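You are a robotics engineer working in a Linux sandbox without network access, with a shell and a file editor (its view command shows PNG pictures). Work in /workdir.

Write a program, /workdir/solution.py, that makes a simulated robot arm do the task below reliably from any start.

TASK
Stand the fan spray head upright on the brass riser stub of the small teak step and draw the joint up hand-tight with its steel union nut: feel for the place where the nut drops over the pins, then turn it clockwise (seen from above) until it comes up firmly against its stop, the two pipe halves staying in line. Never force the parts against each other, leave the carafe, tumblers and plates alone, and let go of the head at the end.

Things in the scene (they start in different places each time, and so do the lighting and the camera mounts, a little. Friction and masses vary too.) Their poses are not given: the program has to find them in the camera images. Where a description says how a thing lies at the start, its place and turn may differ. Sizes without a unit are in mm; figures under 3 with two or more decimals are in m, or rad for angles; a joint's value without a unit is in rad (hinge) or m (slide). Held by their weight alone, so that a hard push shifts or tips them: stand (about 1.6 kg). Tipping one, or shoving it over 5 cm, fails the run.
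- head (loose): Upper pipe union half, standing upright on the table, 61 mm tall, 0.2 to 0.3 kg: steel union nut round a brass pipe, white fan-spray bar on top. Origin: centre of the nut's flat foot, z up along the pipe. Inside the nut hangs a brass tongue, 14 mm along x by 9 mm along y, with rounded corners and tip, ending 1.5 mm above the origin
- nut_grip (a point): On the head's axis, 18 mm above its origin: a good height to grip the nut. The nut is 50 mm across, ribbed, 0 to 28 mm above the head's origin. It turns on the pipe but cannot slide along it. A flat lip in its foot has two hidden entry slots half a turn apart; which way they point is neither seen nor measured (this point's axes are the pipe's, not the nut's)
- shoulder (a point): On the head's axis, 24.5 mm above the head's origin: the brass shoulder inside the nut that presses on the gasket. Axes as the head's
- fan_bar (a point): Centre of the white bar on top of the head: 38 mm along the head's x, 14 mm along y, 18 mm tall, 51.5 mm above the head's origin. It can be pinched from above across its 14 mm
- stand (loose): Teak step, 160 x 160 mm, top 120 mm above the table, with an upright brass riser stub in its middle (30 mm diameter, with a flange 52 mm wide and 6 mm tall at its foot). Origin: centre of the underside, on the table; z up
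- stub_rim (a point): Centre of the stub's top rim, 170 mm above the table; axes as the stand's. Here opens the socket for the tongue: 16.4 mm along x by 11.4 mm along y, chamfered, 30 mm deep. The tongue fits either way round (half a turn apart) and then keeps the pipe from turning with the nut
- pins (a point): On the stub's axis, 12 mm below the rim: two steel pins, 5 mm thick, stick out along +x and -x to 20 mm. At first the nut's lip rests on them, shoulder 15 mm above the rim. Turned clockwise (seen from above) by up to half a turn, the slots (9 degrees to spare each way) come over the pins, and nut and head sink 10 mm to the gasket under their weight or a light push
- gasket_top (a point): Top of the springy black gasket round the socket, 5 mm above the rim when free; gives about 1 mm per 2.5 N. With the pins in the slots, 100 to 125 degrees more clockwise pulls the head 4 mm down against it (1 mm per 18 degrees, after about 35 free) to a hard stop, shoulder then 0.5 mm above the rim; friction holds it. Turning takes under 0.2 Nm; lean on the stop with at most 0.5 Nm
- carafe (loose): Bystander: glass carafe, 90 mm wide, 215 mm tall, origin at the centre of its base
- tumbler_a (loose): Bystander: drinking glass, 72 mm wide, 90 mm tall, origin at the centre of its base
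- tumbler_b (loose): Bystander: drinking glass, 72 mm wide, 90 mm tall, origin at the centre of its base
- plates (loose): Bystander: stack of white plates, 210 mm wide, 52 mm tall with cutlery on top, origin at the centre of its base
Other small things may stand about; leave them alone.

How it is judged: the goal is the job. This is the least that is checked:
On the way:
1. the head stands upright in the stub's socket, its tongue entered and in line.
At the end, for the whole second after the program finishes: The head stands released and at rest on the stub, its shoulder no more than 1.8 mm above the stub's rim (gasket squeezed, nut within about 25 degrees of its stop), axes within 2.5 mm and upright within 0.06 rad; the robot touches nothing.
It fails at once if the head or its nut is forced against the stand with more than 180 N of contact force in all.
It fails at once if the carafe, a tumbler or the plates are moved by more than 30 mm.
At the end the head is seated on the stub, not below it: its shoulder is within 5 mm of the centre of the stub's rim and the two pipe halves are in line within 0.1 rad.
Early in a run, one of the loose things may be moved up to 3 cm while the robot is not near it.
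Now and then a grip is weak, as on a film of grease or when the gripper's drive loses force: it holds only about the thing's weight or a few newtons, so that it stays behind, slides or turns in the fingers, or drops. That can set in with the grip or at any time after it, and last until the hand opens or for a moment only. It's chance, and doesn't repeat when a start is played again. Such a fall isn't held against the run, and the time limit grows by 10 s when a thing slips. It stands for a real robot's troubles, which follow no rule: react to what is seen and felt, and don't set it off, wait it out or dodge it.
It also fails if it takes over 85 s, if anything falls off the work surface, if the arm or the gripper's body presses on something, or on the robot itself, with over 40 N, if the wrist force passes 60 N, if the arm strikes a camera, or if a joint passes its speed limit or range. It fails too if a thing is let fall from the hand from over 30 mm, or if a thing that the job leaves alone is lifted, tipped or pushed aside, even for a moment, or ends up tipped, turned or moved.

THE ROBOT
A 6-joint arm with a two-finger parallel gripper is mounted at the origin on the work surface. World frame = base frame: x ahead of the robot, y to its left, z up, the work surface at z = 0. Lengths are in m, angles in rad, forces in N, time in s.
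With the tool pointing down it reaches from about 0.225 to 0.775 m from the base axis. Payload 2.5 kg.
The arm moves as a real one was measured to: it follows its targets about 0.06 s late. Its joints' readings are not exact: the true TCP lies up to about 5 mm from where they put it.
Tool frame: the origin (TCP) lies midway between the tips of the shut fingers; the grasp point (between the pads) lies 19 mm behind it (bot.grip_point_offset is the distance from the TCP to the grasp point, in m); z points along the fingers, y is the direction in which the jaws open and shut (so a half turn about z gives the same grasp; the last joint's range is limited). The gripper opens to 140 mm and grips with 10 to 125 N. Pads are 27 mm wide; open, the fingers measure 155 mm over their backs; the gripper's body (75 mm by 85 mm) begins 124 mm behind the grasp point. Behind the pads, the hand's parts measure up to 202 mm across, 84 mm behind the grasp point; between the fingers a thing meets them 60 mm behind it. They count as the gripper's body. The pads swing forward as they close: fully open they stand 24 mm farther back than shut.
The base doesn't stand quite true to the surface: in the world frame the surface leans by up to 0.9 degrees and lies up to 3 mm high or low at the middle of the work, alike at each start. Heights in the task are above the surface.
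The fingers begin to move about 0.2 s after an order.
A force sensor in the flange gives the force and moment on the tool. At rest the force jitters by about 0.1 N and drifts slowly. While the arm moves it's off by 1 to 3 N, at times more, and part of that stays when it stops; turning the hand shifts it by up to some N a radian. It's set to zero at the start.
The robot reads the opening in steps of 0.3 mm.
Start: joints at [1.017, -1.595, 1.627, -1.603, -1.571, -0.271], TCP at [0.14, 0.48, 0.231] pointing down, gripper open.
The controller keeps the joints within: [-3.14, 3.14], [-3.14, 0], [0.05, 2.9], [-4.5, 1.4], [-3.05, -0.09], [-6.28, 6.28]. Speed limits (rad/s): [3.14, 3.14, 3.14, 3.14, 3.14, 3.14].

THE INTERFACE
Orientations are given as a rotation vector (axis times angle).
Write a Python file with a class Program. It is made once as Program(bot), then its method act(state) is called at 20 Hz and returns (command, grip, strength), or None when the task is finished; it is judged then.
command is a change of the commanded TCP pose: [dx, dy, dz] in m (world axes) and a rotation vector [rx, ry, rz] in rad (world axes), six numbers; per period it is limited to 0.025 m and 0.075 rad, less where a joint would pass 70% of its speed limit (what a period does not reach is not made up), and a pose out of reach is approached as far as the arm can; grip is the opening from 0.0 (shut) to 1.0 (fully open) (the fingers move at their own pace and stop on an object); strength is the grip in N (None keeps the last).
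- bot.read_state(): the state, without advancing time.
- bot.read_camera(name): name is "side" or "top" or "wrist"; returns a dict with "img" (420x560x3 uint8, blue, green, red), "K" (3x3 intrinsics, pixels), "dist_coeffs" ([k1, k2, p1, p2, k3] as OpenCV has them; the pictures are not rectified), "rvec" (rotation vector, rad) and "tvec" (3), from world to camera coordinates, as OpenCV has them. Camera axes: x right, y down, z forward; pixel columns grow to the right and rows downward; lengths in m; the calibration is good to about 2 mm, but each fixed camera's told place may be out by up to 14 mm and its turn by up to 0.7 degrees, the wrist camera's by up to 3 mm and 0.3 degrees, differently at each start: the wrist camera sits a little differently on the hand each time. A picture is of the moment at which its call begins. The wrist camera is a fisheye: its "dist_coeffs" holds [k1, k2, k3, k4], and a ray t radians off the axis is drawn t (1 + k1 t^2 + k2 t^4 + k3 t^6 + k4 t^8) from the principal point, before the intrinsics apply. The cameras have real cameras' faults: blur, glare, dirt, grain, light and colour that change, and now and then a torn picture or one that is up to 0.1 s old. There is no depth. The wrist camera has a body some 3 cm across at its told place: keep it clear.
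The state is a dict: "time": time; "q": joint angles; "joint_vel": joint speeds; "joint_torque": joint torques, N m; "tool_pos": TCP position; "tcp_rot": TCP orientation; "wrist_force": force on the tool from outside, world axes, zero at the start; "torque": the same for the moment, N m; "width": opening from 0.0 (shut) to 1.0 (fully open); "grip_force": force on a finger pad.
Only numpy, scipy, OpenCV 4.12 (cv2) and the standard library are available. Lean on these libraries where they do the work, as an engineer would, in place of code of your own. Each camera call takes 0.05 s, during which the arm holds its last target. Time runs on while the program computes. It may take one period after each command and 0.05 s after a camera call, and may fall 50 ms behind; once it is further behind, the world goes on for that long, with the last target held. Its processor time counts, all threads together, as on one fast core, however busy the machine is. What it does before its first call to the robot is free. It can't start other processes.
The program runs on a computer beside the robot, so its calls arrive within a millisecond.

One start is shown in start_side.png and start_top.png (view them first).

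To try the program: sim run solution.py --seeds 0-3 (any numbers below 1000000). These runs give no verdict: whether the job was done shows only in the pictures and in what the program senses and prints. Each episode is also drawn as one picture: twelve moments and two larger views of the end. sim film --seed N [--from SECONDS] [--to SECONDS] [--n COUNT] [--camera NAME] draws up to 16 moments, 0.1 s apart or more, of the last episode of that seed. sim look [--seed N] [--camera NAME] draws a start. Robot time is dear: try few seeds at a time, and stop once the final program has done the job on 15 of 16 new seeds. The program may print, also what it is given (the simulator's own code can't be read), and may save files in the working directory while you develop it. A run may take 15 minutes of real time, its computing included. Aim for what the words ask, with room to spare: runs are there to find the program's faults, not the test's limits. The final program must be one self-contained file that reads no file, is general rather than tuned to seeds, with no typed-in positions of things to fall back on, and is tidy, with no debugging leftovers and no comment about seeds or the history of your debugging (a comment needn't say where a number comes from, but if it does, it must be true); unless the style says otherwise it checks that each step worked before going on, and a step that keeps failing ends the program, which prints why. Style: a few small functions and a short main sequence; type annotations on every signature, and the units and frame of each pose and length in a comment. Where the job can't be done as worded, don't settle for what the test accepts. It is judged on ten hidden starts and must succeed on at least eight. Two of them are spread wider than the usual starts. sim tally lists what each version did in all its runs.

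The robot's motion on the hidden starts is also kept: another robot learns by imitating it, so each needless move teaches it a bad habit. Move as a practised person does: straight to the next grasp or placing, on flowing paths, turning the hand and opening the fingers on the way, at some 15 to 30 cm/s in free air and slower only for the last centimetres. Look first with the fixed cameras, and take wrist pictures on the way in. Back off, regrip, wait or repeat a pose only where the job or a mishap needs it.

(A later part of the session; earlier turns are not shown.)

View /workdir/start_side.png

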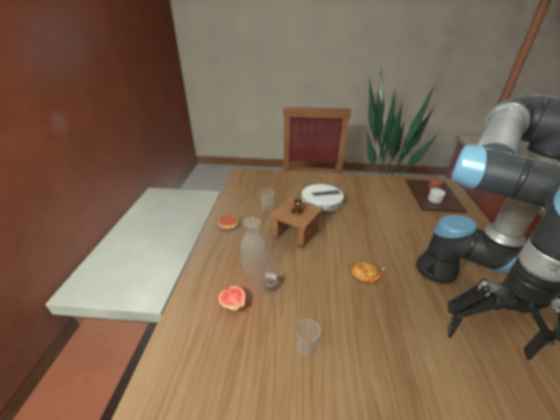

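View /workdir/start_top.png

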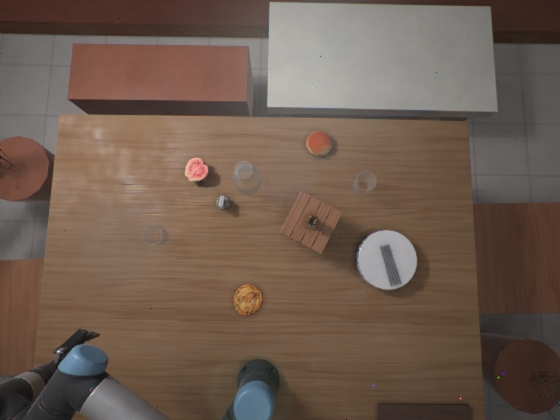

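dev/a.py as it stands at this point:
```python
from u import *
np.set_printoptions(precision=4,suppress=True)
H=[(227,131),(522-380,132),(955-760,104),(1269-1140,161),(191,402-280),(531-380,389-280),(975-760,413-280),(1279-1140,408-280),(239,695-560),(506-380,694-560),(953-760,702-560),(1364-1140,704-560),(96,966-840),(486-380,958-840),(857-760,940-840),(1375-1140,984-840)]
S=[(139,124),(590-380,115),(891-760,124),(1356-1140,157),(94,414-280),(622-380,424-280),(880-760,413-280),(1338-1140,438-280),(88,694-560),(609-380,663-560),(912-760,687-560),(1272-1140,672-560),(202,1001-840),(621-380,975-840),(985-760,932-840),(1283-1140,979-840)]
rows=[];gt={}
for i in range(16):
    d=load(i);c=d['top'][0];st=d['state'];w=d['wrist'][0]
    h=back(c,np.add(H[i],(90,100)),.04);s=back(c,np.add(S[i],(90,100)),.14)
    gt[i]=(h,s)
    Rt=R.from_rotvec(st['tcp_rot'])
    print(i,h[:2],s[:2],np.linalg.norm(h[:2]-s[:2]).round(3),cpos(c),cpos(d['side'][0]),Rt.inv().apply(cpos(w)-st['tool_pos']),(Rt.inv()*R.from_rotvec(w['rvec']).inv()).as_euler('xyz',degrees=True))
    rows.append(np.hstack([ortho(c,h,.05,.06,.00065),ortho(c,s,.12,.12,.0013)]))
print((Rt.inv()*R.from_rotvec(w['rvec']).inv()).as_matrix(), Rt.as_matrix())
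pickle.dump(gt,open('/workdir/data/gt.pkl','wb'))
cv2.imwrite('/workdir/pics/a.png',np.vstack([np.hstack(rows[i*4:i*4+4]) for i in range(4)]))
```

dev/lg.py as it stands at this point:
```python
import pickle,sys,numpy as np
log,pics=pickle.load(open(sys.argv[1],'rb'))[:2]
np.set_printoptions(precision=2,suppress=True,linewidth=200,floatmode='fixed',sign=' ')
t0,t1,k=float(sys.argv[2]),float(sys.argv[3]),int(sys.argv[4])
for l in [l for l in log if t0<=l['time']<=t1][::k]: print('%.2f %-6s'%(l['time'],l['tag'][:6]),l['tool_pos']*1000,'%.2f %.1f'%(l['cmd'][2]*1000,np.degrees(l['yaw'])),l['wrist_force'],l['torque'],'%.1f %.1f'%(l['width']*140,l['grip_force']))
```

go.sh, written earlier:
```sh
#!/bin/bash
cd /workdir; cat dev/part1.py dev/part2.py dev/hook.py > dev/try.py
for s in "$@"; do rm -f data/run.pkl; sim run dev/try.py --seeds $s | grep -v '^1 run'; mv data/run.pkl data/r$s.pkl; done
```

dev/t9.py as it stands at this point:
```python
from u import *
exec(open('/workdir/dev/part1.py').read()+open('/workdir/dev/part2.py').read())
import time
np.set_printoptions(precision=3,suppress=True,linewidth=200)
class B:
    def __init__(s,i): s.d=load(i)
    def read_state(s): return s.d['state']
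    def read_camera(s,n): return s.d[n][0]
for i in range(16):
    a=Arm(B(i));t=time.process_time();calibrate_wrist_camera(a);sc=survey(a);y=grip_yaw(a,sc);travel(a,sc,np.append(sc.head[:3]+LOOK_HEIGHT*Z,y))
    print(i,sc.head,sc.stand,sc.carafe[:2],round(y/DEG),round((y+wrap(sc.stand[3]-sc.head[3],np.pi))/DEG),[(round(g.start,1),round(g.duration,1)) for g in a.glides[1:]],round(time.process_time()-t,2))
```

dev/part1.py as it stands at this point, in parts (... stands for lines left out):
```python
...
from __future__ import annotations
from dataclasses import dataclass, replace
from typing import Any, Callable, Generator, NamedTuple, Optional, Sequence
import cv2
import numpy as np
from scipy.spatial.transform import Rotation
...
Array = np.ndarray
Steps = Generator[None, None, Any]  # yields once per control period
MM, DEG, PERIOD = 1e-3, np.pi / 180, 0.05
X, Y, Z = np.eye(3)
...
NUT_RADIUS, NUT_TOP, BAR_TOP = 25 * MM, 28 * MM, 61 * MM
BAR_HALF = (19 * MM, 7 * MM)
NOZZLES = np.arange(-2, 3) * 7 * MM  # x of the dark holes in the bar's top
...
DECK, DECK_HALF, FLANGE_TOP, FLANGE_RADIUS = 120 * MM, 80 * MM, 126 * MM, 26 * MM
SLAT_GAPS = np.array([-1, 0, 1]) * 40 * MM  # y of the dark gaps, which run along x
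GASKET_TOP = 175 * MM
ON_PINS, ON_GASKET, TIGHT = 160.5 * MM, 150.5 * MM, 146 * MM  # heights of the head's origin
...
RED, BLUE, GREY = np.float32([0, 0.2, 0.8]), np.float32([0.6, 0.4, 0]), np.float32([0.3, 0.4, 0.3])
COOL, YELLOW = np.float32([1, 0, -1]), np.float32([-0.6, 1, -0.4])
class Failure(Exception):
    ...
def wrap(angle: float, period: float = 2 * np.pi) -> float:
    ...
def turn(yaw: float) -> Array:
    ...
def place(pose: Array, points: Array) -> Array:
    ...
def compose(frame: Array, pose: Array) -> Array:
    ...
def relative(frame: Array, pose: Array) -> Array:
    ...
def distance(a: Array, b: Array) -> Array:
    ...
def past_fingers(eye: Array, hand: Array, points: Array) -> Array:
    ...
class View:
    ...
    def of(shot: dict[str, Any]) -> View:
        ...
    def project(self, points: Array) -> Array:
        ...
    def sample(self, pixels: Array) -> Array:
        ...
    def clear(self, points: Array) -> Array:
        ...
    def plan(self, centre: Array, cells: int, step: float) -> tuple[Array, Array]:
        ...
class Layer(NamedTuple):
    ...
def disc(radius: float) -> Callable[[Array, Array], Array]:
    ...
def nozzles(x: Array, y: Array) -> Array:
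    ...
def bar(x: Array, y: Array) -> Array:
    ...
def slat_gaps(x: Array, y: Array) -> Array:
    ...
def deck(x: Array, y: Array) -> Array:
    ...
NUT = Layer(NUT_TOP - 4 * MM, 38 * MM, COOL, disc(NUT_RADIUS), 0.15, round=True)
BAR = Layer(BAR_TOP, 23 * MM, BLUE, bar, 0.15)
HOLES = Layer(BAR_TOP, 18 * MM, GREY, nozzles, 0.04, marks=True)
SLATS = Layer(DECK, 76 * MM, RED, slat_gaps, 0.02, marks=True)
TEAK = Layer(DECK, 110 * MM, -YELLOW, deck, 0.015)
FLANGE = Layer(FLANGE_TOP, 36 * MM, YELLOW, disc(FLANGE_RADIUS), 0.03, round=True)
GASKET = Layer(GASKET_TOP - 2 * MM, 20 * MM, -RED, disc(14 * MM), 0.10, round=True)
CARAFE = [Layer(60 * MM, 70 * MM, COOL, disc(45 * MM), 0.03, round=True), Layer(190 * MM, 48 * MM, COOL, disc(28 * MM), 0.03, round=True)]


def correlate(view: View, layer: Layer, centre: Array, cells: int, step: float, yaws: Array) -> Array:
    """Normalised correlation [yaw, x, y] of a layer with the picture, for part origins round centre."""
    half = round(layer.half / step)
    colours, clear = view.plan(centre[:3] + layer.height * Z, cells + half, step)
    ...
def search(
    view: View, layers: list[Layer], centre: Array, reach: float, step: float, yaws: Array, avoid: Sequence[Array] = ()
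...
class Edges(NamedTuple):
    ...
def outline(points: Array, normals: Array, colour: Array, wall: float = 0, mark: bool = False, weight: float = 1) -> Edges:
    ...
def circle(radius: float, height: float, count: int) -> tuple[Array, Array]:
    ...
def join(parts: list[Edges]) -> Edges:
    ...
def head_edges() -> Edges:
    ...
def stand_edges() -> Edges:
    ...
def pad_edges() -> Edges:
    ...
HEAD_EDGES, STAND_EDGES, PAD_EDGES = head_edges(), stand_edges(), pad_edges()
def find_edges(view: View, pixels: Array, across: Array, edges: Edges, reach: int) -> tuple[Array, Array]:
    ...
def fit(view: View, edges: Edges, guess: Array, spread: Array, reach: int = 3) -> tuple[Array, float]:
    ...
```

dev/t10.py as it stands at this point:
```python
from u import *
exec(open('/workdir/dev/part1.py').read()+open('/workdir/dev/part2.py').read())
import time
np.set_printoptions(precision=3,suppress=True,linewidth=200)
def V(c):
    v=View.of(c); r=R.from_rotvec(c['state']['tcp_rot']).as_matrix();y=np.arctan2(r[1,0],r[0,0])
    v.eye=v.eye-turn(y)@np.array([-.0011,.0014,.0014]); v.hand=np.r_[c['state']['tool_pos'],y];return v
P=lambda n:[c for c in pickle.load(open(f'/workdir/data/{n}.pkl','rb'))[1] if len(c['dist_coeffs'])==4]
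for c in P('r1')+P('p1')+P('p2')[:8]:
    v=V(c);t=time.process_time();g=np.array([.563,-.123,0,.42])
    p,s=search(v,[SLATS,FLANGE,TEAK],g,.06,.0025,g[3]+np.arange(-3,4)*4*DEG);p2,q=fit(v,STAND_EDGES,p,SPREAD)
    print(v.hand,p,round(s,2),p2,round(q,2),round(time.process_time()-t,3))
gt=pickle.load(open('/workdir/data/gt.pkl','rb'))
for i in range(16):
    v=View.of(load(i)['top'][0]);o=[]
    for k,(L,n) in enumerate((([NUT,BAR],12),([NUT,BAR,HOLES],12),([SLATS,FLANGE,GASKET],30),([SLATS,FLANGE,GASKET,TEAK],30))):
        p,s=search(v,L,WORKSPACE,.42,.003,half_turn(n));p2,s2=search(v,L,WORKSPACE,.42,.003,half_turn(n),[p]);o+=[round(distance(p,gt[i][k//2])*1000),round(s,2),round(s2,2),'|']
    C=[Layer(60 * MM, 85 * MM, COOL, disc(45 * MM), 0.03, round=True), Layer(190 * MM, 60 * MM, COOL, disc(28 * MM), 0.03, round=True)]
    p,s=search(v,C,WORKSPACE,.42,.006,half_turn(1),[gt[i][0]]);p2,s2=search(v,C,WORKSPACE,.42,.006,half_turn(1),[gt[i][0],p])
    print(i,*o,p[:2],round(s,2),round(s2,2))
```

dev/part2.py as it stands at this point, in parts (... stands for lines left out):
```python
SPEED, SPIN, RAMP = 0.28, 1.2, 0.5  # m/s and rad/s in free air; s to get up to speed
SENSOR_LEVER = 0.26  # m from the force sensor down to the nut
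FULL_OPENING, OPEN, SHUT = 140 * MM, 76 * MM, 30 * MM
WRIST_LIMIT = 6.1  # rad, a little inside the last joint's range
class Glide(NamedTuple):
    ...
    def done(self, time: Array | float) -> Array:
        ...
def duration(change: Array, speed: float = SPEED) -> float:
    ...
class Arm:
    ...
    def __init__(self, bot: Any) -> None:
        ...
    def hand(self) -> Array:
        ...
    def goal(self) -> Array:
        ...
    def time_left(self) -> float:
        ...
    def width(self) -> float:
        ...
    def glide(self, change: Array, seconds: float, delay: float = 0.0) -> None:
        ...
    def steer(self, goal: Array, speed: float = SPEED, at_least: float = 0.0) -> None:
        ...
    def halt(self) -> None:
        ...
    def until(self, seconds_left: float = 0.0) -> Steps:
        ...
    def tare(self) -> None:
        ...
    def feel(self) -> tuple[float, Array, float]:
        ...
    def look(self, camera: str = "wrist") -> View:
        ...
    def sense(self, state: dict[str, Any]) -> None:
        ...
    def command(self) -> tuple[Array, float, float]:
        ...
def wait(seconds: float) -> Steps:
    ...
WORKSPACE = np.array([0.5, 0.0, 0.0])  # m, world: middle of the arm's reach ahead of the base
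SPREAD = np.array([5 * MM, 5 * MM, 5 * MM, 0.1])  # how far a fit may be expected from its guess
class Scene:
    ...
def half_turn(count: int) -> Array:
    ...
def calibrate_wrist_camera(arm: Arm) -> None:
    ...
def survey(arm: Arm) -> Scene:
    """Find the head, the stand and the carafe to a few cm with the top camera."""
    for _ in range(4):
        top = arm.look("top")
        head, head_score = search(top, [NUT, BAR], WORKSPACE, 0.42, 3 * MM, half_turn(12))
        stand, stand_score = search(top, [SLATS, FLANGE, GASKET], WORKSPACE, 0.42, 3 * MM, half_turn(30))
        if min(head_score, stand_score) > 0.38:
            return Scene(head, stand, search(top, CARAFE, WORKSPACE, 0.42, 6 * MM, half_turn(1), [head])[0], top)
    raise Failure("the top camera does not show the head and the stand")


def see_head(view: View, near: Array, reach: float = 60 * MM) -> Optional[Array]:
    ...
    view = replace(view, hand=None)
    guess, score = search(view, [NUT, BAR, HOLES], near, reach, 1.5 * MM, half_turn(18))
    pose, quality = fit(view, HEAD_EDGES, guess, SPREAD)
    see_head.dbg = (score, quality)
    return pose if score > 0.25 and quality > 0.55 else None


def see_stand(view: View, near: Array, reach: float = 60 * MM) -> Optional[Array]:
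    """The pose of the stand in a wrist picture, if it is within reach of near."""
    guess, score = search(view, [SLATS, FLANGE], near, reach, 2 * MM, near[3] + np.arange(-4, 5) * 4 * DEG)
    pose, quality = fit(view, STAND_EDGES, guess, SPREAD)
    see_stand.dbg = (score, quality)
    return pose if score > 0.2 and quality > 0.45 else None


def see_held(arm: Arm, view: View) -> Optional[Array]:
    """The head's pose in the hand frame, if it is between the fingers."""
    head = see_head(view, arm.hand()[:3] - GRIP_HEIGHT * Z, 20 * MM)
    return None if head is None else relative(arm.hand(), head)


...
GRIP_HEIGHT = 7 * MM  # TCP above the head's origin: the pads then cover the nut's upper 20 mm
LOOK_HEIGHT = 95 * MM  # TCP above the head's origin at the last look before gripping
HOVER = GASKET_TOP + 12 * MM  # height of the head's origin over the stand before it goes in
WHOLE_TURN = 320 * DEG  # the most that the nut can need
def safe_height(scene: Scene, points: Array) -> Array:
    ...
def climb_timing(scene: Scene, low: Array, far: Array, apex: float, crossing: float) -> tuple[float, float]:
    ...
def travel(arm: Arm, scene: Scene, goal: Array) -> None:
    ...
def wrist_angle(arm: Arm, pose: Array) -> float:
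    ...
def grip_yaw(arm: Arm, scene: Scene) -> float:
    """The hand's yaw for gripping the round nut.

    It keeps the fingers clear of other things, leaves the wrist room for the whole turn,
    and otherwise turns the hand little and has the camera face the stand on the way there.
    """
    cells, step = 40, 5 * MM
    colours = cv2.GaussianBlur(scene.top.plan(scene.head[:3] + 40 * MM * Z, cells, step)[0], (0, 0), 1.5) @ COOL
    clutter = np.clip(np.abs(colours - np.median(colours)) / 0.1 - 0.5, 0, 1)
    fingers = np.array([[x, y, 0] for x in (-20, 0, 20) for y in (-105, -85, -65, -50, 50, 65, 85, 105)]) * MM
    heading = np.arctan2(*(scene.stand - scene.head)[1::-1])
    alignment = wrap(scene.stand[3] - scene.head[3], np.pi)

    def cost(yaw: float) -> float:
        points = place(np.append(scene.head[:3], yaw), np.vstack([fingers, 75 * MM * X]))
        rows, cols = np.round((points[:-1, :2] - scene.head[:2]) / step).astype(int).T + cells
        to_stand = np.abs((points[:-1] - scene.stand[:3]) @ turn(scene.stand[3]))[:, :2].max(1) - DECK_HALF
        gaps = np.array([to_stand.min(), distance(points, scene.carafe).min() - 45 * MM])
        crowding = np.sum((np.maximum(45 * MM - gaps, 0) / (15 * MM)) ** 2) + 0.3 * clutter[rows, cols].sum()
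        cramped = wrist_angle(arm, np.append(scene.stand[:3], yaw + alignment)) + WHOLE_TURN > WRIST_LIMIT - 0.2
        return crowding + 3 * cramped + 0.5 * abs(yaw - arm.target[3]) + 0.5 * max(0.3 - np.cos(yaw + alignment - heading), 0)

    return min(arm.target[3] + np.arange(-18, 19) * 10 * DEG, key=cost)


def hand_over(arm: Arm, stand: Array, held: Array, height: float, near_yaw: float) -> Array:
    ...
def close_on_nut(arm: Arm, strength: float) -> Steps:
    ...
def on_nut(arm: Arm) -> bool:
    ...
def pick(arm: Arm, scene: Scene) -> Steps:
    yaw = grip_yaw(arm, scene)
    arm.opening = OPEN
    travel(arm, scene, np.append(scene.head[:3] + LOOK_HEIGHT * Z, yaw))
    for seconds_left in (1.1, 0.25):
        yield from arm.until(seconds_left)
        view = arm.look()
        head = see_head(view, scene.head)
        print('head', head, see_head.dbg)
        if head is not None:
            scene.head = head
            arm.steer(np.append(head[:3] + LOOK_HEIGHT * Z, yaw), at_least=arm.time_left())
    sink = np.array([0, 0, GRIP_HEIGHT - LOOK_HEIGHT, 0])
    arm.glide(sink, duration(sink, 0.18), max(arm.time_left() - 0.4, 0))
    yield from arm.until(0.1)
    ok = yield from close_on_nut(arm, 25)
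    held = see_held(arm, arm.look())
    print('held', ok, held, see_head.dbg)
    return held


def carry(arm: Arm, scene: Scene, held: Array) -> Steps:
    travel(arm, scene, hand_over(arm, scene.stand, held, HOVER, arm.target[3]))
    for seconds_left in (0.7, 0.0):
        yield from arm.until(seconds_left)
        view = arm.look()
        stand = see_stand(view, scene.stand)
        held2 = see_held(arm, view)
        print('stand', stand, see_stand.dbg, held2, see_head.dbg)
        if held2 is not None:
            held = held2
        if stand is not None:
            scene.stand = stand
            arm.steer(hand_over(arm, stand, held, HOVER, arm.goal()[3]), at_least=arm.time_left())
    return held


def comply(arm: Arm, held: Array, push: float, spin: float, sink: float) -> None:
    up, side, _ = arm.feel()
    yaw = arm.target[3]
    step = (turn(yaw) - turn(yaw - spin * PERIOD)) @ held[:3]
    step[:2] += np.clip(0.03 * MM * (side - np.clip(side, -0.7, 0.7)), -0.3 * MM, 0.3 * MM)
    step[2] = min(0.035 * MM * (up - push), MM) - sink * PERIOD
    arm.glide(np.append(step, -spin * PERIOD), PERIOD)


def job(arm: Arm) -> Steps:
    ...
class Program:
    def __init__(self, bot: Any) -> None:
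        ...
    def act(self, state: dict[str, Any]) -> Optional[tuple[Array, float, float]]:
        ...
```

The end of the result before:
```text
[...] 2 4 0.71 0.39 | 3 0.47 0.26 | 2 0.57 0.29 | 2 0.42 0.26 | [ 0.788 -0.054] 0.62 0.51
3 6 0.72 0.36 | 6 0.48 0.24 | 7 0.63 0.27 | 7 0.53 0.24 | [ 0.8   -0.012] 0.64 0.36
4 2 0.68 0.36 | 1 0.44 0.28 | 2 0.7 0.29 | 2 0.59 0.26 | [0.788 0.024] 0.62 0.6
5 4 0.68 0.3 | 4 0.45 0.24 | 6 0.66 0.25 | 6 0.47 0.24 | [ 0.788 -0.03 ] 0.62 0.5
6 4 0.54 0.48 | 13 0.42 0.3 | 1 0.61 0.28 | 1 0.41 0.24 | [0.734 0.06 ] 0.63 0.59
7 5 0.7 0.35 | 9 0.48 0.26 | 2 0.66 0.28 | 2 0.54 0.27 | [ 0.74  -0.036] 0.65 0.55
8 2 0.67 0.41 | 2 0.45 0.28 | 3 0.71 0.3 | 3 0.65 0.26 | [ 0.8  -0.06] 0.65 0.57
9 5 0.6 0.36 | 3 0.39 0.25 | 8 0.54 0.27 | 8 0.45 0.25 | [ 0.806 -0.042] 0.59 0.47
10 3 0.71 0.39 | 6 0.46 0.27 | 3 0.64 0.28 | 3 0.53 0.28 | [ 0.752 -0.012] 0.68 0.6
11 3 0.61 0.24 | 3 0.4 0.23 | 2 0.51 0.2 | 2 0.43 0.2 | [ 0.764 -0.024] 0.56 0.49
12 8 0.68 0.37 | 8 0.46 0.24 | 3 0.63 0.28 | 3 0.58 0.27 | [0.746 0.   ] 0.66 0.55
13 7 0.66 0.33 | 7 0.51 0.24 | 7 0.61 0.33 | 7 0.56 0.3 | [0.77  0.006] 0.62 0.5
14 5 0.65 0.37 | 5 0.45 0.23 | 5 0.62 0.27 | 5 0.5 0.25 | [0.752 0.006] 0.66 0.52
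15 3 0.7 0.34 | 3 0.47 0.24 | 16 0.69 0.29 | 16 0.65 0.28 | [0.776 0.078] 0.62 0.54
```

```bash
cd /workdir; python3 - <<'E'
s=open('dev/part1.py').read()
s=s.replace('70 * MM, COOL, disc(45','85 * MM, COOL, disc(45').replace('48 * MM, COOL, disc(28','60 * MM, COOL, disc(28')
open('dev/part1.py','w').write(s)
s=open('dev/part2.py').read()
s=s.replace('search(top, [NUT, BAR],','search(top, [NUT, BAR, HOLES],').replace('min(head_score, stand_score) > 0.38','head_score > 0.3 and stand_score > 0.38')
a=s.index('def see_stand');b=s.index('def see_held')
s=s[:a]+'''def see_stand(view: View, scene: Scene) -> bool:
    """Improve the stand's pose from a wrist picture; returns whether it was measured finely."""
    if view.clear(place(scene.stand, STAND_EDGES.points)).mean() < 0.05:
        return False
    yaws = scene.stand[3] + np.arange(-3, 4) * 4 * DEG
    guess, score = search(view, [SLATS, FLANGE, TEAK], scene.stand, 60 * MM, 2.5 * MM, yaws)
    pose, quality = fit(view, STAND_EDGES, guess, SPREAD)
    fine = score > 0.15 and quality > 0.45
    print('  stand', round(score, 2), round(quality, 2), guess, pose)
    if fine or score > 0.2:
        scene.stand = pose if fine else guess
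    return fine


'''+s[b:]
s=s.replace('''        return crowding + 3 * cramped + 0.5 * abs(yaw - arm.target[3]) + 0.5 * max(0.3 - np.cos(yaw + alignment - heading), 0)''','''        blind = np.maximum(0.2 - np.cos([yaw - to_head, yaw - heading, yaw + alignment - heading]), 0)
        return crowding + 3 * cramped + 0.35 * abs(yaw - arm.target[3]) + 0.6 * blind.sum()''')
s=s.replace('''    alignment = wrap(''','''    to_head = np.arctan2(*(scene.head - arm.target)[1::-1])
    alignment = wrap(''')
s=s.replace('''        print('head', head, see_head.dbg)
''','''        print('head', head, see_head.dbg)
        see_stand(view, scene)
''').replace('(1.1, 0.25)','(0.9, 0.25)')
a=s.index('    for seconds_left in (0.7, 0.0)');b=s.index('def comply')
s=s[:a]+'''    for seconds_left in (0.7, 0.05, 0.05, 0.05, 0.05):
        yield from arm.until(seconds_left)
        view = arm.look()
        fine = see_stand(view, scene)
        held2 = see_held(arm, view)
        print('held', held2, see_head.dbg)
        if held2 is not None:
            held = held2
        goal = hand_over(arm, scene.stand, held, HOVER, arm.goal()[3])
        arm.steer(goal, at_least=arm.time_left())
        if fine and distance(goal, arm.hand()) < 5 * MM:
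            return held
    raise Failure('x')


'''+s[b:]
open('dev/part2.py','w').write(s)
E
python3 dev/t9.py 2>&1 | sed 's/np.float64//g';dev/go.sh 1; python3 dev/lg.py data/r1.pkl 6 60 2
```

```text
0 [ 0.533 -0.213  0.     0.262] [ 0.554  0.09   0.    -0.524] [ 0.8   -0.054] 54 9 [(0.0, (3.4)), ((2.5), (1.0))] 0.23
1 [ 0.518  0.12   0.    -0.262] [ 0.563 -0.123  0.     0.419] [0.776 0.018] -36 3 [(0.0, (2.4)), ((1.6), (1.0))] 0.2
2 [ 0.638 -0.099  0.    -0.262] [ 0.551  0.117  0.    -0.419] [ 0.788 -0.054] 64 55 [(0.0, (3.3)), ((2.4), (1.0))] 0.2
3 [0.392 0.162 0.    0.   ] [ 0.419 -0.144  0.     0.105] [ 0.8   -0.012] -16 -10 [(0.0, (2.0)), ((1.2), (1.0))] 0.2
4 [ 0.56  -0.06   0.    -0.262] [ 0.509  0.261  0.    -0.419] [0.788 0.024] 34 25 [(0.0, (3.0)), ((2.2), (1.0))] 0.19
5 [ 0.602  0.063  0.    -0.785] [ 0.467 -0.24   0.    -0.209] [ 0.788 -0.03 ] -66 -33 [(0.0, (2.8)), ((1.9), (1.0))] 0.2
6 [ 0.524 -0.162  0.     0.   ] [ 0.515  0.147  0.    -0.105] [0.734 0.06 ] 24 18 [(0.0, (3.2)), ((2.4), (1.0))] 0.2
7 [ 0.539  0.132  0.    -0.262] [ 0.434 -0.087  0.    -0.314] [ 0.74  -0.036] -36 -39 [(0.0, (2.5)), ((1.6), (1.0))] 0.2
8 [ 0.515 -0.276  0.    -0.262] [0.5   0.243 0.    0.314] [ 0.8  -0.06] 14 47 [(0.0, (3.6)), ((2.7), (1.0))] 0.2
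9 [ 0.542  0.162  0.    -0.524] [ 0.626 -0.195  0.     0.314] [ 0.806 -0.042] 244 292 [(0.0, (3.0)), ((2.1), (1.0))] 0.2
10 [ 0.467 -0.096  0.     0.524] [ 0.509  0.048  0.    -0.314] [ 0.752 -0.012] 74 26 [(0.0, (2.9)), ((2.1), (1.0))] 0.19
11 [ 0.47  -0.18   0.    -0.785] [ 0.572  0.135  0.    -0.524] [ 0.764 -0.024] 24 39 [(0.0, (3.2)), ((2.3), (1.0))] 0.19
12 [ 0.545  0.273  0.    -0.524] [ 0.422 -0.108  0.    -0.314] [0.746 0.   ] -36 -24 [(0.0, (2.2)), ((1.4), (1.0))] 0.19
13 [ 0.59   0.255  0.    -0.524] [ 0.512 -0.222  0.    -0.209] [0.77  0.006] -36 -18 [(0.0, (2.4)), ((1.5), (1.0))] 0.19
14 [0.611 0.27  0.    0.524] [ 0.638 -0.183  0.     0.419] [0.752 0.006] -6 -12 [(0.0, (2.4)), ((1.6), (1.0))] 0.21
15 [ 0.473 -0.216  0.    -0.524] [ 0.485  0.117  0.    -0.419] [0.776 0.078] 14 20 [(0.0, (3.3)), ((2.5), (1.0))] 0.2
seed 1: ran (19.22 s, 0.12 s of it while the program computed)
  peaks (forces smoothed over 0.04 s; joint_speed as a share of its limit): {'wrist_N': 5.07, 'joint_speed': 0.31}
  printed:
    Traceback (most recent call last):
      File "/workdir/dev/try.py", line 739, in act
        try: r = super().act(st)
                 ~~~~~~~~~~~^^^^
      File "/workdir/dev/try.py", line 715, in act
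        next(self.steps)
        ~~~~^^^^^^^^^^^^
      File "/workdir/dev/try.py", line 699, in job
        v = arm.look(); print(see_held(arm, v), see_stand(v, scene.stand))
                                                ~~~~~~~~~^^^^^^^^^^^^^^^^
      File "/workdir/dev/try.py", line 492, in see_stand
        if view.clear(place(scene.stand, STAND_EDGES.points)).mean() < 0.05:
                            ^^^^^^^^^^^
    AttributeError: 'numpy.ndarray' object has no attribute 'stand'
    [-0.0012  0.0014  0.0014] [ 0.518   0.12    0.     -0.2618] [ 0.563  -0.123   0.      0.4189] [ 0.776   0.018   0.     -1.5708]
    head [ 0.5323  0.0958  0.0019 -0.1956] (0.6193222999572754, np.float64(0.875))
      stand 0.53 0.62 [ 0.5755 -0.1505  0.      0.4189] [ 0.5759 -0.1533 -0.0017  0.4344]
    head [ 0.5302  0.0983  0.0042 -0.2034] (0.6117429137229919, np.float64(0.875))
      stand 0.61 0.48 [ 0.5759 -0.1483 -0.0017  0.4344] [ 0.5739 -0.1467  0.0008  0.4454]
    held True [ 0.0002 -0.0005 -0.0054  0.4275] (0.4844329357147217, np.float64(0.84375))
      stand 0.6 0.5 [ 0.5739 -0.1467  0.0008  0.4454] [ 0.573  -0.1461  0.0016  0.4392]
    held [-0.0001 -0.0004 -0.0061  0.4266] (0.5136858820915222, np.float64(0.8125))
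      stand 0.45 0.63 [ 0.578  -0.1436  0.0016  0.4392] [ 0.5726 -0.146   0.0016  0.4469]
    held [ 0.     -0.0004 -0.0059  0.4277] (0.5097566843032837, np.float64(0.828125))
    contact 0.16130475302285388
    stop 0.1475390193648951 149.54198452914355
    Traceback (most recent call last):
      File "/workdir/dev/try.py", line 739, in act
        try: r = super().act(st)
                 ~~~~~~~~~~~^^^^
      File "/workdir/dev/try.py", line 715, in act
        next(self.steps)
        ~~~~^^^^^^^^^^^^
      File "/workdir/dev/try.py", line 699, in job
        v = arm.look(); print(see_held(arm, v), see_stand(v, scene.stand))
                                                ~~~~~~~~~^^^^^^^^^^^^^^^^
      File "/workdir/dev/try.py", line 492, in see_stand
        if view.clear(place(scene.stand, STAND_EDGES.points)).mean() < 0.05:
                            ^^^^^^^^^^^
    AttributeError: 'numpy.ndarray' object has no attribute 'stand'
seed 1 drawn, picture: /workdir/pics/film_21_1.png
6.02 down   [ 572.90 -145.68  194.42] 194.70 0.7 [-5.89  1.42 -2.66] [-0.02  0.05 -0.02] 48.8 25.1
6.12 down   [ 572.70 -145.57  194.35] 194.52 1.0 [-5.77  1.27 -2.55] [-0.00  0.03 -0.01] 48.8 25.1
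6.22 down   [ 572.49 -145.53  193.06] 191.61 1.1 [-6.11  1.38 -1.53] [-0.01  0.05 -0.01] 48.8 25.1
6.32 down   [ 572.40 -145.49  190.13] 188.74 1.1 [-6.21  0.97 -2.97] [-0.00  0.04 -0.01] 48.8 25.1
6.42 down   [ 572.39 -145.48  187.20] 185.79 1.1 [-5.51  0.88 -1.91] [-0.01  0.05 -0.02] 48.8 25.1
6.52 down   [ 572.38 -145.49  184.26] 182.88 1.1 [-4.86 -0.09 -2.19] [-0.02  0.05 -0.02] 48.8 25.1
6.62 down   [ 572.41 -145.50  181.38] 179.99 1.1 [-4.65  0.71 -2.38] [-0.04 -0.06 -0.00] 48.8 25.1
6.72 down   [ 572.44 -145.50  178.51] 177.13 1.1 [-5.46 -0.39 -1.79] [-0.06 -0.09 -0.03] 48.8 25.1
6.82 down   [ 572.42 -145.50  175.66] 174.28 1.1 [-4.68  1.10 -3.01] [-0.04 -0.04  0.00] 48.8 25.1
6.92 down   [ 572.39 -145.48  172.75] 171.36 1.1 [-5.40  1.07 -2.72] [ 0.02 -0.01 -0.02] 48.8 25.1
7.02 down   [ 572.39 -145.44  169.95] 169.43 1.1 [-3.90  0.29 -2.40] [ 0.06 -0.12 -0.03] 48.8 25.1
7.12 down   [ 572.44 -145.47  168.80] 168.42 1.1 [-6.30  0.75  2.43] [ 0.17  0.25 -0.02] 48.8 25.4
7.22 turn   [ 572.66 -145.58  168.67] 168.39 -2.9 [-5.32  0.95  3.44] [ 0.07  0.09  0.01] 48.8 25.6
7.32 turn   [ 572.71 -145.59  168.70] 168.39 -6.9 [-6.38  0.17  4.00] [ 0.07  0.06  0.01] 48.8 25.6
7.42 turn   [ 572.74 -145.59  168.72] 168.45 -10.9 [-6.69  0.91  2.78] [ 0.07  0.08 -0.01] 48.8 25.5
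7.52 turn   [ 572.75 -145.58  168.71] 168.44 -14.9 [-6.78  1.38  4.02] [ 0.08  0.05 -0.01] 48.8 25.5
7.62 turn   [ 572.78 -145.57  168.71] 168.44 -19.0 [-6.81  1.70  1.03] [ 0.05  0.01 -0.01] 48.8 25.4
7.72 turn   [ 572.78 -145.62  168.53] 168.28 -22.0 [-5.63  1.46  2.25] [-0.08 -0.13 -0.03] 48.8 25.4
7.82 turn   [ 572.76 -145.61  168.27] 168.17 -25.7 [-6.48  1.45  0.42] [-0.17 -0.28 -0.05] 48.8 25.2
7.92 turn   [ 572.78 -145.59  167.95] 167.49 -26.9 [-6.63  0.95 -0.98] [-0.13 -0.21 -0.05] 48.8 25.2
8.02 turn   [ 572.79 -145.59  166.92] 166.39 -27.3 [-5.23  1.70 -0.47] [-0.13 -0.25 -0.04] 48.8 25.2
8.12 turn   [ 572.80 -145.57  166.09] 165.70 -27.9 [-5.98  1.98 -0.36] [-0.10 -0.22 -0.04] 48.8 25.2
8.22 turn   [ 572.82 -145.58  165.40] 165.01 -28.6 [-5.73  2.83 -1.96] [-0.08 -0.16 -0.03] 48.8 25.2
8.32 turn   [ 572.82 -145.57  164.38] 163.85 -29.0 [-6.53  1.47 -1.31] [-0.09 -0.17 -0.05] 48.8 25.2
8.42 turn   [ 572.81 -145.56  163.28] 163.15 -29.6 [-6.03  2.22 -1.21] [-0.09 -0.22 -0.03] 48.8 25.2
8.52 turn   [ 572.83 -145.55  162.52] 162.02 -30.0 [-6.97  2.43 -1.00] [-0.03 -0.13 -0.05] 48.8 25.2
8.62 sink   [ 572.83 -145.55  161.31] 160.71 -30.0 [-6.58  2.82 -1.61] [-0.02 -0.15 -0.03] 48.8 25.2
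8.72 sink   [ 572.83 -145.54  160.00] 159.38 -30.0 [-6.63  2.39 -1.62] [-0.01 -0.17 -0.06] 48.8 25.2
8.82 sink   [ 572.85 -145.53  158.66] 158.05 -30.0 [-6.72  2.32  0.11] [ 0.07 -0.05 -0.04] 48.8 25.3
8.92 tight  [ 572.86 -145.53  158.04] 158.07 -33.5 [-8.55  3.21  0.71] [ 0.17  0.13 -0.06] 48.8 25.4
9.02 tight  [ 572.87 -145.53  158.06] 158.06 -36.9 [-7.16  2.02 -0.60] [ 0.16  0.15 -0.06] 48.8 25.3
9.12 tight  [ 572.88 -145.54  158.04] 158.04 -40.4 [-8.13  2.76  1.51] [ 0.19  0.26 -0.06] 48.8 25.4
9.22 tight  [ 572.87 -145.53  158.06] 158.10 -43.8 [-7.36  4.02  1.21] [ 0.16  0.23 -0.05] 48.8 25.3
9.32 tight  [ 572.88 -145.54  158.07] 158.09 -47.2 [-7.72  4.68  0.18] [ 0.16  0.24 -0.06] 48.8 25.3
9.42 tight  [ 572.88 -145.54  158.05] 158.09 -50.7 [-8.16  4.62  0.01] [ 0.20  0.32 -0.07] 48.8 25.3
9.52 tight  [ 572.88 -145.55  158.05] 158.07 -54.1 [-8.18  5.09  1.15] [ 0.21  0.31 -0.06] 48.8 25.3
9.62 tight  [ 572.87 -145.54  158.07] 158.13 -57.5 [-8.21  5.28  1.14] [ 0.18  0.27 -0.06] 48.8 25.3
9.72 tight  [ 572.87 -145.56  158.08] 158.14 -61.0 [-7.71  5.34  0.48] [ 0.15  0.24 -0.09] 48.8 25.3
9.82 tight  [ 572.87 -145.57  158.08] 158.18 -64.4 [-7.33  5.28  0.71] [ 0.18  0.27 -0.10] 48.8 25.3
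9.92 tight  [ 572.86 -145.57  158.09] 158.16 -67.9 [-8.20  5.78 -0.52] [ 0.19  0.26 -0.09] 48.8 25.3
10.02 tight  [ 572.87 -145.58  158.06] 158.07 -71.3 [-7.75  6.68  0.28] [ 0.22  0.35 -0.08] 48.8 25.3
10.12 tight  [ 572.87 -145.59  158.05] 158.08 -74.7 [-7.57  6.09  1.38] [ 0.22  0.36 -0.10] 48.8 25.4
10.22 tight  [ 572.85 -145.61  158.08] 158.16 -78.2 [-6.43  5.25 -0.01] [ 0.18  0.21 -0.10] 48.8 25.3
10.32 tight  [ 572.84 -145.62  158.09] 158.15 -81.6 [-6.43  5.98  0.25] [ 0.16  0.22 -0.11] 48.8 25.3
10.42 tight  [ 572.84 -145.64  158.08] 158.15 -85.0 [-7.11  7.05 -0.15] [ 0.18  0.25 -0.11] 48.8 25.3
10.52 tight  [ 572.84 -145.63  158.07] 158.13 -88.5 [-6.37  6.70  0.05] [ 0.22  0.27 -0.11] 48.8 25.3
10.62 tight  [ 572.84 -145.63  158.05] 158.08 -91.9 [-5.56  7.30 -0.49] [ 0.23  0.26 -0.12] 48.8 25.3
10.72 tight  [ 572.83 -145.63  157.96] 158.03 -95.4 [-6.47  6.89 -0.22] [ 0.19  0.12 -0.09] 48.8 25.2
10.82 tight  [ 572.82 -145.63  157.86] 157.95 -98.8 [-6.08  8.89 -1.29] [ 0.20  0.08 -0.09] 48.8 25.2
10.92 tight  [ 572.81 -145.62  157.72] 157.84 -102.2 [-5.20  8.60 -1.71] [ 0.20  0.03 -0.10] 48.8 25.2
11.02 tight  [ 572.81 -145.61  157.58] 157.73 -105.7 [-5.01  8.37 -1.71] [ 0.21 -0.00 -0.09] 48.8 25.2
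11.12 tight  [ 572.81 -145.62  157.45] 157.59 -106.8 [-4.94  8.38 -1.97] [ 0.23  0.00 -0.10] 48.8 25.2
11.22 tight  [ 572.81 -145.61  157.34] 157.46 -108.0 [-5.32  8.22 -0.46] [ 0.24  0.10 -0.11] 48.8 25.2
11.32 tight  [ 572.82 -145.60  157.28] 157.37 -109.1 [-4.97  9.03 -0.55] [ 0.25  0.10 -0.10] 48.8 25.2
11.42 tight  [ 572.82 -145.58  157.21] 157.32 -110.3 [-4.55  8.54 -0.84] [ 0.24  0.11 -0.10] 48.8 25.2
11.52 tight  [ 572.83 -145.57  157.16] 157.23 -111.4 [-4.33  7.95 -0.41] [ 0.24  0.10 -0.10] 48.8 25.2
11.62 tight  [ 572.82 -145.55  157.08] 157.16 -112.5 [-5.61  8.48 -1.14] [ 0.25  0.09 -0.10] 48.8 25.3
11.72 tight  [ 572.84 -145.54  157.01] 157.05 -113.7 [-4.87  7.78 -0.63] [ 0.25  0.10 -0.10] 48.8 25.3
11.82 tight  [ 572.83 -145.53  156.93] 156.97 -114.8 [-5.00  8.39 -0.55] [ 0.25  0.10 -0.10] 48.8 25.3
11.92 tight  [ 572.82 -145.52  156.87] 156.92 -116.0 [-4.71  8.63 -0.34] [ 0.22  0.11 -0.09] 48.8 25.3
12.02 tight  [ 572.83 -145.52  156.82] 156.88 -117.1 [-3.46  7.76 -0.53] [ 0.19  0.08 -0.09] 48.8 25.3
12.12 tight  [ 572.82 -145.52  156.77] 156.83 -118.3 [-4.11  8.65 -0.30] [ 0.19  0.09 -0.09] 48.8 25.3
12.22 tight  [ 572.83 -145.51  156.74] 156.76 -119.4 [-3.88  9.05  0.10] [ 0.19  0.09 -0.11] 48.8 25.3
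12.32 tight  [ 572.82 -145.51  156.67] 156.73 -120.6 [-4.29  8.31 -0.09] [ 0.17  0.08 -0.10] 48.8 25.3
12.42 tight  [ 572.82 -145.51  156.63] 156.68 -121.7 [-4.50  8.15  0.58] [ 0.16  0.05 -0.10] 48.8 25.3
12.52 tight  [ 572.82 -145.50  156.59] 156.70 -122.9 [-4.55  9.20  1.01] [ 0.14  0.02 -0.11] 48.8 25.2
12.62 tight  [ 572.81 -145.50  156.57] 156.71 -124.0 [-3.41  9.26 -0.34] [ 0.12 -0.06 -0.11] 48.8 25.2
12.72 tight  [ 572.80 -145.52  156.53] 156.67 -125.1 [-4.29  8.48 -0.57] [ 0.12 -0.11 -0.10] 48.8 25.2
12.82 tight  [ 572.79 -145.52  156.47] 156.60 -126.3 [-3.22  8.87 -1.50] [ 0.13 -0.09 -0.09] 48.8 25.2
12.92 tight  [ 572.79 -145.53  156.39] 156.47 -127.4 [-2.90  8.87 -0.67] [ 0.16 -0.06 -0.09] 48.8 25.2
13.02 tight  [ 572.79 -145.54  156.31] 156.40 -128.6 [-3.48  7.66 -0.30] [ 0.14 -0.02 -0.09] 48.8 25.2
13.12 tight  [ 572.80 -145.54  156.26] 156.35 -129.7 [-3.18  9.15 -0.57] [ 0.15 -0.03 -0.10] 48.8 25.2
13.22 tight  [ 572.79 -145.55  156.21] 156.30 -130.9 [-2.92  8.41  0.21] [ 0.14 -0.03 -0.10] 48.8 25.2
13.32 tight  [ 572.79 -145.55  156.17] 156.25 -132.0 [-2.51  9.80 -0.62] [ 0.13 -0.06 -0.10] 48.8 25.2
13.42 tight  [ 572.78 -145.55  156.10] 156.20 -133.2 [-2.93  8.54 -0.61] [ 0.13 -0.06 -0.07] 48.8 25.2
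13.52 tight  [ 572.78 -145.55  156.04] 156.14 -134.3 [-2.48  9.49 -0.51] [ 0.12 -0.09 -0.09] 48.8 25.2
13.62 tight  [ 572.77 -145.56  155.97] 156.07 -135.5 [-2.90  8.64 -1.72] [ 0.12 -0.13 -0.08] 48.8 25.2
13.72 tight  [ 572.78 -145.57  155.88] 155.95 -136.6 [-3.17  9.15 -1.39] [ 0.16 -0.09 -0.09] 48.8 25.3
13.82 tight  [ 572.78 -145.58  155.80] 155.82 -137.8 [-1.54  8.79 -1.36] [ 0.17 -0.05 -0.09] 48.8 25.3
13.92 tight  [ 572.79 -145.58  155.73] 155.72 -138.9 [-3.17  9.62 -0.42] [ 0.20  0.01 -0.10] 48.8 25.3
14.02 tight  [ 572.78 -145.59  155.67] 155.67 -140.0 [-2.30  8.84 -0.26] [ 0.19  0.01 -0.10] 48.8 25.3
14.12 tight  [ 572.78 -145.56  155.63] 155.66 -141.2 [-2.11  9.03  0.03] [ 0.17 -0.02 -0.09] 48.8 25.3
14.22 tight  [ 572.78 -145.56  155.61] 155.67 -142.3 [-1.45  9.07 -0.45] [ 0.14 -0.10 -0.08] 48.8 25.3
14.32 tight  [ 572.77 -145.57  155.57] 155.61 -143.5 [-2.58  9.00 -0.77] [ 0.14 -0.14 -0.09] 48.8 25.3
14.42 tight  [ 572.77 -145.56  155.51] 155.54 -144.6 [-2.54  8.94 -1.19] [ 0.14 -0.13 -0.09] 48.8 25.3
14.52 tight  [ 572.77 -145.57  155.43] 155.43 -145.8 [-2.49  9.58 -0.50] [ 0.16 -0.11 -0.10] 48.8 25.3
14.62 tight  [ 572.76 -145.57  155.36] 155.36 -146.9 [-1.60  9.72 -0.53] [ 0.16 -0.11 -0.09] 48.8 25.3
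14.72 tight  [ 572.76 -145.56  155.30] 155.32 -148.1 [-1.33  8.92  0.32] [ 0.15 -0.13 -0.09] 48.8 25.3
14.82 tight  [ 572.76 -145.56  155.27] 155.29 -149.2 [-1.33  8.68 -0.45] [ 0.13 -0.16 -0.08] 48.8 25.3
14.92 tight  [ 572.76 -145.56  155.21] 155.23 -150.4 [-1.96  9.94 -0.17] [ 0.16 -0.16 -0.09] 48.8 25.3
15.02 tight  [ 572.76 -145.56  155.17] 155.20 -151.5 [-1.13  7.56 -0.26] [ 0.14 -0.18 -0.06] 48.8 25.3
15.12 tight  [ 572.76 -145.56  155.13] 155.15 -152.7 [-1.92  7.93  0.07] [ 0.13 -0.17 -0.00] 48.8 25.3
15.22 tight  [ 572.76 -145.55  155.09] 155.12 -153.8 [-1.41  8.80 -1.02] [ 0.16 -0.15  0.12] 48.8 25.4
15.32 tight  [ 572.74 -145.55  155.06] 155.04 -154.9 [-1.24  9.27 -0.74] [ 0.14  0.01  0.19] 48.8 25.5
15.42 tight  [ 572.72 -145.59  155.04] 155.03 -156.1 [-0.93  8.28  1.27] [ 0.10  0.07  0.17] 48.8 25.5
15.52 tight  [ 572.70 -145.60  155.05] 155.06 -157.2 [-1.35  8.51  0.05] [ 0.08  0.04  0.17] 48.8 25.5
15.62 tight  [ 572.68 -145.60  155.04] 155.02 -158.4 [-2.03  8.12 -0.02] [ 0.09  0.06  0.19] 48.8 25.5
15.72 tight  [ 572.70 -145.61  155.05] 155.00 -159.5 [-1.51  8.77  0.27] [ 0.09  0.06  0.19] 48.8 25.5
15.82 tight  [ 572.69 -145.61  155.04] 154.98 -160.7 [-1.56  8.92 -0.25] [ 0.11  0.06  0.17] 48.8 25.5
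15.92 tight  [ 572.69 -145.62  155.02] 154.97 -161.8 [-1.48  9.13  0.54] [ 0.10  0.06  0.17] 48.8 25.6
16.02 tight  [ 572.69 -145.63  155.03] 155.01 -163.0 [-1.64  8.12  1.43] [ 0.09  0.05  0.19] 48.8 25.5
16.12 tight  [ 572.66 -145.63  155.05] 155.05 -164.1 [-1.16  7.63  0.10] [ 0.09  0.03  0.18] 48.8 25.5
16.22 tight  [ 572.64 -145.62  155.05] 155.05 -165.3 [-1.46  7.99  0.80] [ 0.10  0.05  0.18] 48.8 25.5
16.32 tight  [ 572.63 -145.62  155.05] 155.06 -166.4 [-0.38  9.19  0.52] [ 0.09  0.04  0.17] 48.8 25.5
16.42 tight  [ 572.62 -145.62  155.05] 155.06 -167.5 [-0.73  8.03  0.43] [ 0.09  0.05  0.18] 48.8 25.5
16.52 tight  [ 572.61 -145.63  155.05] 155.05 -168.7 [-1.32  8.35  0.34] [ 0.11  0.05  0.17] 48.8 25.5
16.62 tight  [ 572.61 -145.63  155.04] 155.04 -169.8 [-0.37  8.97  0.91] [ 0.12  0.06  0.16] 48.8 25.5
16.72 tight  [ 572.59 -145.63  155.05] 155.07 -171.0 [-0.99  8.40  0.73] [ 0.09  0.04  0.17] 48.8 25.5
16.82 tight  [ 572.57 -145.63  155.06] 155.08 -172.1 [-0.99  8.12 -0.02] [ 0.08  0.03  0.19] 48.8 25.5
16.92 tight  [ 572.57 -145.62  155.05] 155.04 -173.3 [-0.01  7.94  0.49] [ 0.10  0.05  0.19] 48.8 25.5
17.02 tight  [ 572.57 -145.64  155.05] 155.07 -174.4 [-0.30  7.68  0.48] [ 0.08  0.04  0.19] 48.8 25.5
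17.12 tight  [ 572.55 -145.64  155.06] 155.06 -175.6 [-0.03  8.21 -0.02] [ 0.10  0.04  0.18] 48.8 25.5
17.22 tight  [ 572.55 -145.64  155.04] 155.07 -176.7 [-0.21  8.73  0.14] [ 0.09  0.04  0.18] 48.8 25.5
17.32 tight  [ 572.54 -145.64  155.05] 155.05 -177.9 [ 0.53  7.74 -0.25] [ 0.09  0.03  0.18] 48.8 25.5
17.42 tight  [ 572.54 -145.64  155.03] 154.99 -179.0 [ 0.14  7.89  0.30] [ 0.10  0.05  0.19] 48.8 25.5
17.52 stop   [ 572.55 -145.66  155.04] 154.99 -179.6 [ 0.75  7.58  0.59] [ 0.10  0.04  0.16] 48.8 25.5
17.62 stop   [ 572.55 -145.66  155.03] 154.99 -179.6 [ 0.17  8.01  0.71] [ 0.10  0.03  0.20] 48.8 25.5
17.72 stop   [ 572.55 -145.66  155.03] 154.99 -179.6 [ 0.31  7.94  0.63] [ 0.10  0.04  0.20] 48.8 25.5
17.82 stop   [ 572.55 -145.66  155.03] 154.99 -179.6 [ 0.08  7.83  0.55] [ 0.10  0.03  0.20] 48.8 25.5
```

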